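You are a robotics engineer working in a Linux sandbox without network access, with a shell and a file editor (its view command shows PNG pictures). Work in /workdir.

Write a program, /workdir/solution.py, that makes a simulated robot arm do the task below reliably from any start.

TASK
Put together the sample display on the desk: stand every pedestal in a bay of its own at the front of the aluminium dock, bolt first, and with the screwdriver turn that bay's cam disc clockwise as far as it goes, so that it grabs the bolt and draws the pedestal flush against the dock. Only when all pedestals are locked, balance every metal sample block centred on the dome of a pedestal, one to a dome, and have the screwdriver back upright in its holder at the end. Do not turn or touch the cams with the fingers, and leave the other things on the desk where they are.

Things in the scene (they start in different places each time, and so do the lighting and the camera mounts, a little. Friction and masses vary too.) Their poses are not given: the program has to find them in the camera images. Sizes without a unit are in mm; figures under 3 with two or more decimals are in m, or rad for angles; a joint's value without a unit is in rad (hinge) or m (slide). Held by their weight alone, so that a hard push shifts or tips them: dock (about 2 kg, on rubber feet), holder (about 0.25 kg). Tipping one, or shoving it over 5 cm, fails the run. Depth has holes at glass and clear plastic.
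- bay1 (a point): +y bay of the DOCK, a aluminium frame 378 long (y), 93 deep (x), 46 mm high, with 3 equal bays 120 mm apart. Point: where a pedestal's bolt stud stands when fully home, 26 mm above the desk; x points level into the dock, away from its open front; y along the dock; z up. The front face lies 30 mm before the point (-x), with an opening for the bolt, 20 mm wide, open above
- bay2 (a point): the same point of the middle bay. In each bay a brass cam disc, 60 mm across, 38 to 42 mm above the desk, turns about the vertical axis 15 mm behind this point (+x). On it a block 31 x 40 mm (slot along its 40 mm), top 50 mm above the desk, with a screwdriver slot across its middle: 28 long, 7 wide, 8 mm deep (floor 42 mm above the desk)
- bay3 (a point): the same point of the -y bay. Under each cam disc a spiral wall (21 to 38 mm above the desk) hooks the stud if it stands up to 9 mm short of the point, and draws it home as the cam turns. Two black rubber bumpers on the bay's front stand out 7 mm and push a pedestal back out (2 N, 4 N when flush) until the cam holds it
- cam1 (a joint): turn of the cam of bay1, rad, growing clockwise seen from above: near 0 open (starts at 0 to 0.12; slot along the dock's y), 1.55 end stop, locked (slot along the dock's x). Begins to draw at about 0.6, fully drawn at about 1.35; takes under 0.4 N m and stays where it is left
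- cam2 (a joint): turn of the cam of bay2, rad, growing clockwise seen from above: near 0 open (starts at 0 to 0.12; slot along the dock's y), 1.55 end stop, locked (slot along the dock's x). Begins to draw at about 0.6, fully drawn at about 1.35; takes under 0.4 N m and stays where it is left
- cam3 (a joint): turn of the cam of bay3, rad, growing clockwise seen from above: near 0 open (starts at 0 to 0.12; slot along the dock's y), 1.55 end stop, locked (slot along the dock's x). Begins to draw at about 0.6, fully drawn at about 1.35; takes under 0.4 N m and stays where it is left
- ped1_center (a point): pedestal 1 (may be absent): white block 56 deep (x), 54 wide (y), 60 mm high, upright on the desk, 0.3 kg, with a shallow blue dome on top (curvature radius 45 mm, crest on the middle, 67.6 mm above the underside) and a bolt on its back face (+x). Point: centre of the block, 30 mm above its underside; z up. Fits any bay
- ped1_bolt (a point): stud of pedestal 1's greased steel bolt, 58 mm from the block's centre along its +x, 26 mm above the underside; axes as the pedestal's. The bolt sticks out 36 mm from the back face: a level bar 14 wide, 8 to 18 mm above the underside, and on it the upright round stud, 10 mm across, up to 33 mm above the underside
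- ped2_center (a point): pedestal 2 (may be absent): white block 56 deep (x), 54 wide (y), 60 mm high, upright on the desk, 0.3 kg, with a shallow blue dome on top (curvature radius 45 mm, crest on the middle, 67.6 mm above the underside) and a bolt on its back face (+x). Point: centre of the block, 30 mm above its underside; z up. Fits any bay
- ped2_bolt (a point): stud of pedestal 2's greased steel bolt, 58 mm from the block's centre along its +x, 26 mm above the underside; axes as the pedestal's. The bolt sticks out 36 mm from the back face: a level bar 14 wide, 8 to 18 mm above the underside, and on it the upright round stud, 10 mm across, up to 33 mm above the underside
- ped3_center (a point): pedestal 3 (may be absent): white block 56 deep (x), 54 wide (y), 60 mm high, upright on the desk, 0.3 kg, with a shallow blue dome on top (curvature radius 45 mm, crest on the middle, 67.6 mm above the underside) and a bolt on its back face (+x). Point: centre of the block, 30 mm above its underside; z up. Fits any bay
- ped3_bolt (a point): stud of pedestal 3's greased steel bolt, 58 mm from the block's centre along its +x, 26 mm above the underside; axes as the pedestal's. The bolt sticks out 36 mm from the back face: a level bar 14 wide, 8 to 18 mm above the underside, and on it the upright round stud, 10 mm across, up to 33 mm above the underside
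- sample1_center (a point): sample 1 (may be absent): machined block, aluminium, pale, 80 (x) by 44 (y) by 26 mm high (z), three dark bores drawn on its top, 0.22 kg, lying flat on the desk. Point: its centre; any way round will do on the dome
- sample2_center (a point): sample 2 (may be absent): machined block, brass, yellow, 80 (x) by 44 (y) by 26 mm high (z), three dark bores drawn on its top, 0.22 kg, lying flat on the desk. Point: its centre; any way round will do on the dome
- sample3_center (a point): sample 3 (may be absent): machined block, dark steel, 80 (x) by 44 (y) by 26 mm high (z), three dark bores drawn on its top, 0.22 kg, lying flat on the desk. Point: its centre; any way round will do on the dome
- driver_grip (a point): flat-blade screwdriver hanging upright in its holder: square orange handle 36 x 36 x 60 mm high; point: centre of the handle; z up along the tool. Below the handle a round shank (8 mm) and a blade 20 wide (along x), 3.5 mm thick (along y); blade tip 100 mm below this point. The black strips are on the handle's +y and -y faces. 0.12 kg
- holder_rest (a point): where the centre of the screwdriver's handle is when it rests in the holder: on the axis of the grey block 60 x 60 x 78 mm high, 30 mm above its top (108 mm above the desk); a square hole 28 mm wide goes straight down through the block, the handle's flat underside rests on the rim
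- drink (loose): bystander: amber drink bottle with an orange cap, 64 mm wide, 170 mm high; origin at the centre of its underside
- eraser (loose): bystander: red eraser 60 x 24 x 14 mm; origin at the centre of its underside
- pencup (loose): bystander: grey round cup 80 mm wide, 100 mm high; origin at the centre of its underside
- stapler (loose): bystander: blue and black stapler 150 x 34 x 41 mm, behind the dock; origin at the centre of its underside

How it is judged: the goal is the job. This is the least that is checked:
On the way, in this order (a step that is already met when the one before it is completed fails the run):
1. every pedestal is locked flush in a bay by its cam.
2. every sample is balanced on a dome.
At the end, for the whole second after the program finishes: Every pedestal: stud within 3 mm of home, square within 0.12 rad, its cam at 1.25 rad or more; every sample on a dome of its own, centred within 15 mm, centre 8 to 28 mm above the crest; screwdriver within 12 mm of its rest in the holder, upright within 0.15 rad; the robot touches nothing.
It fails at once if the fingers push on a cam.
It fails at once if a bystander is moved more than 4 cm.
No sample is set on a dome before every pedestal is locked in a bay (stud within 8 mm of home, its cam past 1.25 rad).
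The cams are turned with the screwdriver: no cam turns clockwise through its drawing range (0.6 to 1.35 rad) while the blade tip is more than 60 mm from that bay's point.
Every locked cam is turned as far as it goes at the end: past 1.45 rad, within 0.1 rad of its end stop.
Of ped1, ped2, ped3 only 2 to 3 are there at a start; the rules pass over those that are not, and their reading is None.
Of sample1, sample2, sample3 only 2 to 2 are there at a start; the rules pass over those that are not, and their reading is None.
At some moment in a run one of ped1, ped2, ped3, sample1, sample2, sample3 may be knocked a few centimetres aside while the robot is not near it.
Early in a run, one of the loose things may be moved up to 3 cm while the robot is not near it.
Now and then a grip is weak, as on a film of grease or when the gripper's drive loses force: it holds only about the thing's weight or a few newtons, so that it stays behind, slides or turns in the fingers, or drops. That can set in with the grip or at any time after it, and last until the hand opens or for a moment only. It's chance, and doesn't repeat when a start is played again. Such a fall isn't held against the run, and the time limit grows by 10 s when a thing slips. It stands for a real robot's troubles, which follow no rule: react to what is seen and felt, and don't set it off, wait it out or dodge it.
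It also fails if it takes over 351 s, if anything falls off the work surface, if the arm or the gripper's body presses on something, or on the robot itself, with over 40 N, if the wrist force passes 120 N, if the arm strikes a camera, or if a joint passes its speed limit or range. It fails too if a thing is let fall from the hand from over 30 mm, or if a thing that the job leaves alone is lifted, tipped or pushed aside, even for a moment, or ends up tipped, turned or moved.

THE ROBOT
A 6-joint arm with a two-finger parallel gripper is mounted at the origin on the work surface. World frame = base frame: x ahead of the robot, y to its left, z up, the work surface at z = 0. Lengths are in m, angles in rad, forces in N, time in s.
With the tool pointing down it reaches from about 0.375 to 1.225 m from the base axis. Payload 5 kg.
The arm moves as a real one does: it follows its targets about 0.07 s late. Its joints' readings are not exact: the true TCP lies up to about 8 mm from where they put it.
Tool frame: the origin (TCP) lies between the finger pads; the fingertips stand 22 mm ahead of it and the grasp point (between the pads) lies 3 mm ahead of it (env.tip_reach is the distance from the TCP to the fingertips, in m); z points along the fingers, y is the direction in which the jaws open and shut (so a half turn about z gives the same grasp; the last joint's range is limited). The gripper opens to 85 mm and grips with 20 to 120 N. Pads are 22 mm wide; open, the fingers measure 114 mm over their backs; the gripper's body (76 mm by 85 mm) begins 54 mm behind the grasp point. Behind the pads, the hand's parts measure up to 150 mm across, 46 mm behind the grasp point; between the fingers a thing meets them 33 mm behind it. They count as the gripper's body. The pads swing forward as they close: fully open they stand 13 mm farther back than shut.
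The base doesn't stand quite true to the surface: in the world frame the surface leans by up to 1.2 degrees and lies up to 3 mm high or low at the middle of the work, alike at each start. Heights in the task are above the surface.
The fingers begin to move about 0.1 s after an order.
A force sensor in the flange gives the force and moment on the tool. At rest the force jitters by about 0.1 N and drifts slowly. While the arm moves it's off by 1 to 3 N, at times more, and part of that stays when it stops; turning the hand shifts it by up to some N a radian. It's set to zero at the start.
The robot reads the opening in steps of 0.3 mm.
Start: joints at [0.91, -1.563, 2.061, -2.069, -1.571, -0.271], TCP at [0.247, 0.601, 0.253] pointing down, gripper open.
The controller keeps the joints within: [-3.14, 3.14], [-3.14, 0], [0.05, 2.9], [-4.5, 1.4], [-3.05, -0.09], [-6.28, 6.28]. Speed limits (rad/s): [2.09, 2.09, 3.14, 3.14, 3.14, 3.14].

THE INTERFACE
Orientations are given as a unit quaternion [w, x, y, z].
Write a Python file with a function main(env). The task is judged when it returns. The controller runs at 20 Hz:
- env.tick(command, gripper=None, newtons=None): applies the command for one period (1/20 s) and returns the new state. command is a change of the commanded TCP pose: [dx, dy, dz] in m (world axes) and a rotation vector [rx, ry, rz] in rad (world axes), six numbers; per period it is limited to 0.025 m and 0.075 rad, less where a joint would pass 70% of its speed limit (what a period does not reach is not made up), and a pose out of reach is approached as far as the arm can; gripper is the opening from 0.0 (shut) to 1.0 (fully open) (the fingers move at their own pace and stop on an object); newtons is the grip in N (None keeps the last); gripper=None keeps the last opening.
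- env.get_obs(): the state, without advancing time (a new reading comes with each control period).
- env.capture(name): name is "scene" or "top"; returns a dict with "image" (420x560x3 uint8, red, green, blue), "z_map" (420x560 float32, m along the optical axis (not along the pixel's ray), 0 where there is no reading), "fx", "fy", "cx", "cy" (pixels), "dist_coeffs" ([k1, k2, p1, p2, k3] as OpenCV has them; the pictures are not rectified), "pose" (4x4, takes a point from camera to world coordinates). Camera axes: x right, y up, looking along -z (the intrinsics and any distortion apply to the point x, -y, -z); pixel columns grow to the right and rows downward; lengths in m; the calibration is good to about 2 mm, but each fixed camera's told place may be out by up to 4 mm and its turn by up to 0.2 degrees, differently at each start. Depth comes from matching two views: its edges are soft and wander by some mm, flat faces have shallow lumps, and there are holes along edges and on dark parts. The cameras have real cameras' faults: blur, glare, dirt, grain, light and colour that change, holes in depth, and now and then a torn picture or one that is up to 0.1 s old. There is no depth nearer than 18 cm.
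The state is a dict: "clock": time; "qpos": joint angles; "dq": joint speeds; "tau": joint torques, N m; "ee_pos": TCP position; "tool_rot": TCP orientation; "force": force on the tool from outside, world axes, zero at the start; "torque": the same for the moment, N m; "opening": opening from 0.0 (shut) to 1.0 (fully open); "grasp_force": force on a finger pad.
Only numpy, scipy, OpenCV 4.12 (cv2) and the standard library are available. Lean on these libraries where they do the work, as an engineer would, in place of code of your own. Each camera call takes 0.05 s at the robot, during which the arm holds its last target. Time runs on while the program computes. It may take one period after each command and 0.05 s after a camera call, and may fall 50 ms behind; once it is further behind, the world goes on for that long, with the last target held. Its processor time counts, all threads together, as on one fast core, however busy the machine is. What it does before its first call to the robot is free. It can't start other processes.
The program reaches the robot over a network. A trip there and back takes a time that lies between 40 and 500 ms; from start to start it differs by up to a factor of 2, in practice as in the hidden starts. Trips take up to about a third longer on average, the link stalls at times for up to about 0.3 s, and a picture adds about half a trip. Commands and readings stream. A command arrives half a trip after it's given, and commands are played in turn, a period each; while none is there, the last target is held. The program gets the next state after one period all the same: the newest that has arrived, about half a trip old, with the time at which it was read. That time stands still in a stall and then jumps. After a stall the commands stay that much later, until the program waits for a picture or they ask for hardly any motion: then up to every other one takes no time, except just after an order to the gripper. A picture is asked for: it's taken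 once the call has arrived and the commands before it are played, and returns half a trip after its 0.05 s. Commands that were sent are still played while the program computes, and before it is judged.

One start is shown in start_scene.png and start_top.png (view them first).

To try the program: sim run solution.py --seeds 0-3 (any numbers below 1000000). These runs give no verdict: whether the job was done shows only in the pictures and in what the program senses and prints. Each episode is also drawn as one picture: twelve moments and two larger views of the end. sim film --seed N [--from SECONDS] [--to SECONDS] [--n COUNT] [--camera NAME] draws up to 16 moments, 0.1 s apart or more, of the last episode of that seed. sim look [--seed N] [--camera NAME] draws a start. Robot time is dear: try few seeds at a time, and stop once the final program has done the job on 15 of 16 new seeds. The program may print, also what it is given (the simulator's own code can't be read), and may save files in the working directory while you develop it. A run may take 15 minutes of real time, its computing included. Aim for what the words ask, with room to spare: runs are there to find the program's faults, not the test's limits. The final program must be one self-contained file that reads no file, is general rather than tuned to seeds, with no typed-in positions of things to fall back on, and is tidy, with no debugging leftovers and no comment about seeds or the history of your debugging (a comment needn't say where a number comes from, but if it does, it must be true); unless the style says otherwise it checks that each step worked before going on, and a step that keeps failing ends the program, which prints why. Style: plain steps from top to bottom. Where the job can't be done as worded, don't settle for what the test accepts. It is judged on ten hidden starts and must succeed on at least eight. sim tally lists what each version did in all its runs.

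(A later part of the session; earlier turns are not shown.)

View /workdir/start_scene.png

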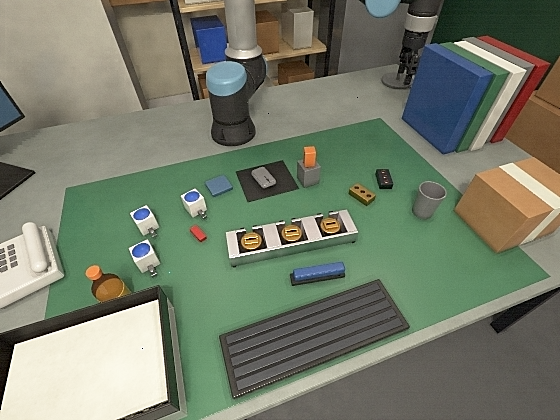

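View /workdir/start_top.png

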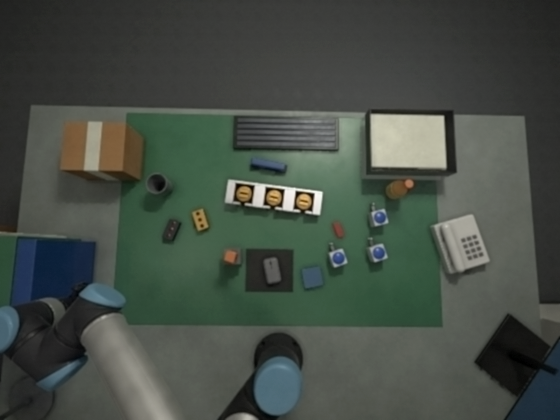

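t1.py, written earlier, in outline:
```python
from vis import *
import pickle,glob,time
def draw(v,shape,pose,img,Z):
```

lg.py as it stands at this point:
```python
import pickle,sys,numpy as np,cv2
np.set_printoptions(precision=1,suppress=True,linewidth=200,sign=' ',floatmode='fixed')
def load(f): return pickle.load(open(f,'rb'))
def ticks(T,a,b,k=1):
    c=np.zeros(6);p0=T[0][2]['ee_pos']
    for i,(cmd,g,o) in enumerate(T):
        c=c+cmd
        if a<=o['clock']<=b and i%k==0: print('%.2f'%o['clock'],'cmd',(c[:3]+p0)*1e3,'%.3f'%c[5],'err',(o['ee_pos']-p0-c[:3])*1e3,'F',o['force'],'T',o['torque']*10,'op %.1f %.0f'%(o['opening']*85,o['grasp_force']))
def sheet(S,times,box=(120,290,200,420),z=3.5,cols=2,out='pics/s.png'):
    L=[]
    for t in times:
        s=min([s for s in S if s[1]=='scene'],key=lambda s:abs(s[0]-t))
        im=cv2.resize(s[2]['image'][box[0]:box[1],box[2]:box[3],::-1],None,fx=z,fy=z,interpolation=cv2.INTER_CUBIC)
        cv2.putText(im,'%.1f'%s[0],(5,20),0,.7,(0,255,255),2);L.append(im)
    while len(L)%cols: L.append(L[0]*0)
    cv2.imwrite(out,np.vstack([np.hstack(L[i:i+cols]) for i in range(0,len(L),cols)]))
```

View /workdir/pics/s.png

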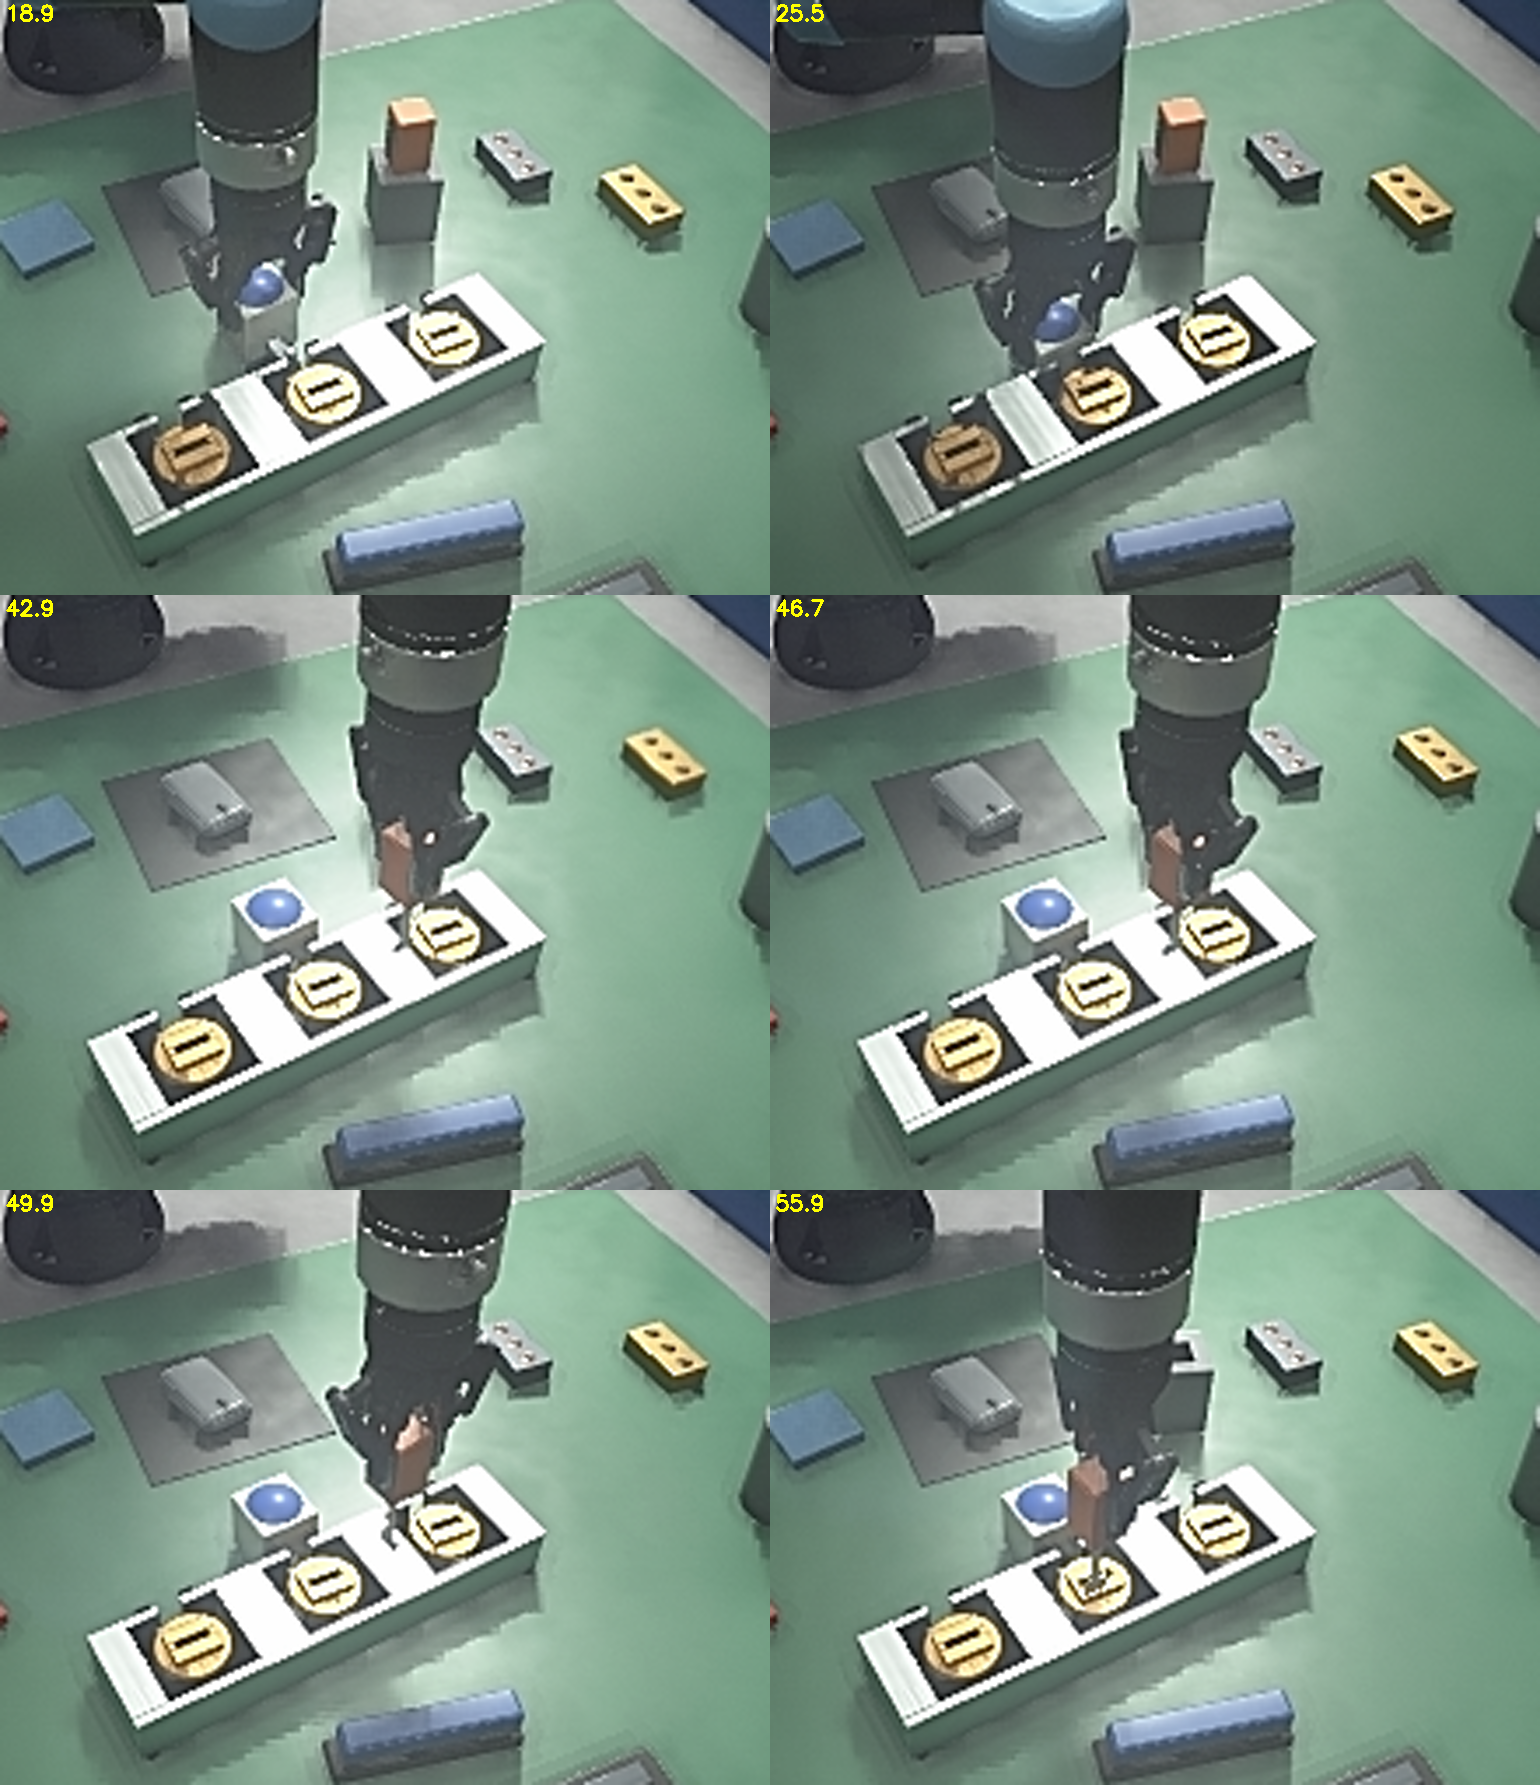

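```bash
cd /workdir; cat > t3.py <<'E'
from t1 import *
from lg import *
T,S,N=load('data/run_20348854822.pkl')
sh=[s[2] for s in S[:3]]; desk=find_desk(View(sh)); v0=View(sh,desk)
DR=Shape([(-18,18,-18,18,70,130),(-10,10,-1.75,1.75,0,14),(-3.3,3.3,-3.3,3.3,14,70)])
L=[]
for t,tipz in ((39.2,None),(43,None),(46.7,None),(50,None),(53.6,None),(57.8,None)):
    ss=sorted(S,key=lambda s:abs(s[0]-t))[:2]; v=View([s[2] for s in ss],desk)
    o=min(T,key=lambda k:abs(k[2]['clock']-ss[0][0]))[2]
    p=(o['ee_pos']-desk[:3,3])@desk[:3,:3]; R=Rotation.from_quat(np.roll(o['tool_rot'],-1)).as_matrix()
    g=Pose(p-[0,0,.1538-.046],np.arctan2(R[1,0],R[0,0]))
    q=v.fit(DR,g,.009,.001); print(t,g.p*1e3,(q.p-g.p)*1e3,'%.3f %.3f'%(g.yaw,q.yaw-g.yaw),v.support(DR,q))
    u=v.project(q.p+[0,0,.06])[0].astype(int)
    img=cv2.resize(v.image,None,fx=8,fy=8,interpolation=cv2.INTER_CUBIC).clip(0,255).astype('u1')
    c=lambda:img[u[1]*8-220:u[1]*8+220,u[0]*8-130:u[0]*8+130,::-1].copy()
    a=c(); draw(v,DR,q,img,8)
    h=cv2.resize(cv2.applyColorMap((np.nan_to_num(v.depth-v.project(q.p+[0,0,.06])[1],nan=-1)*1000+100).clip(0,255).astype('u1'),cv2.COLORMAP_TURBO),None,fx=8,fy=8,interpolation=0)
    L.append(np.vstack([a,c(),h[u[1]*8-220:u[1]*8+220,u[0]*8-130:u[0]*8+130]]))
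cv2.imwrite('pics/s.png',np.hstack(L))
E
python3 t3.py
```

View /workdir/pics/s.png

```text
39.2 [ 422.8  202.4  128.1] [-2.5  3.5  0.0] -0.287 0.083 0.8865979381443299
43 [ 613.4   89.1   58.1] [  2.3  11.2   0.0] -1.444 0.078 0.8260869565217391
46.7 [ 613.4   89.1   54.9] [  2.2  12.4   0.0] -1.444 0.037 0.9076923076923077
50 [ 613.4   89.1   54.9] [-3.9  3.4  0.0] 0.127 0.006 0.918918918918919
53.6 [ 621.0   29.6   54.9] [ 7.8 -1.7  0.0] 1.638 0.044 0.9047619047619048
57.8 [ 621.1   29.6  108.9] [ 4.4 -1.5  0.0] 1.638 0.055 0.9595959595959596
```

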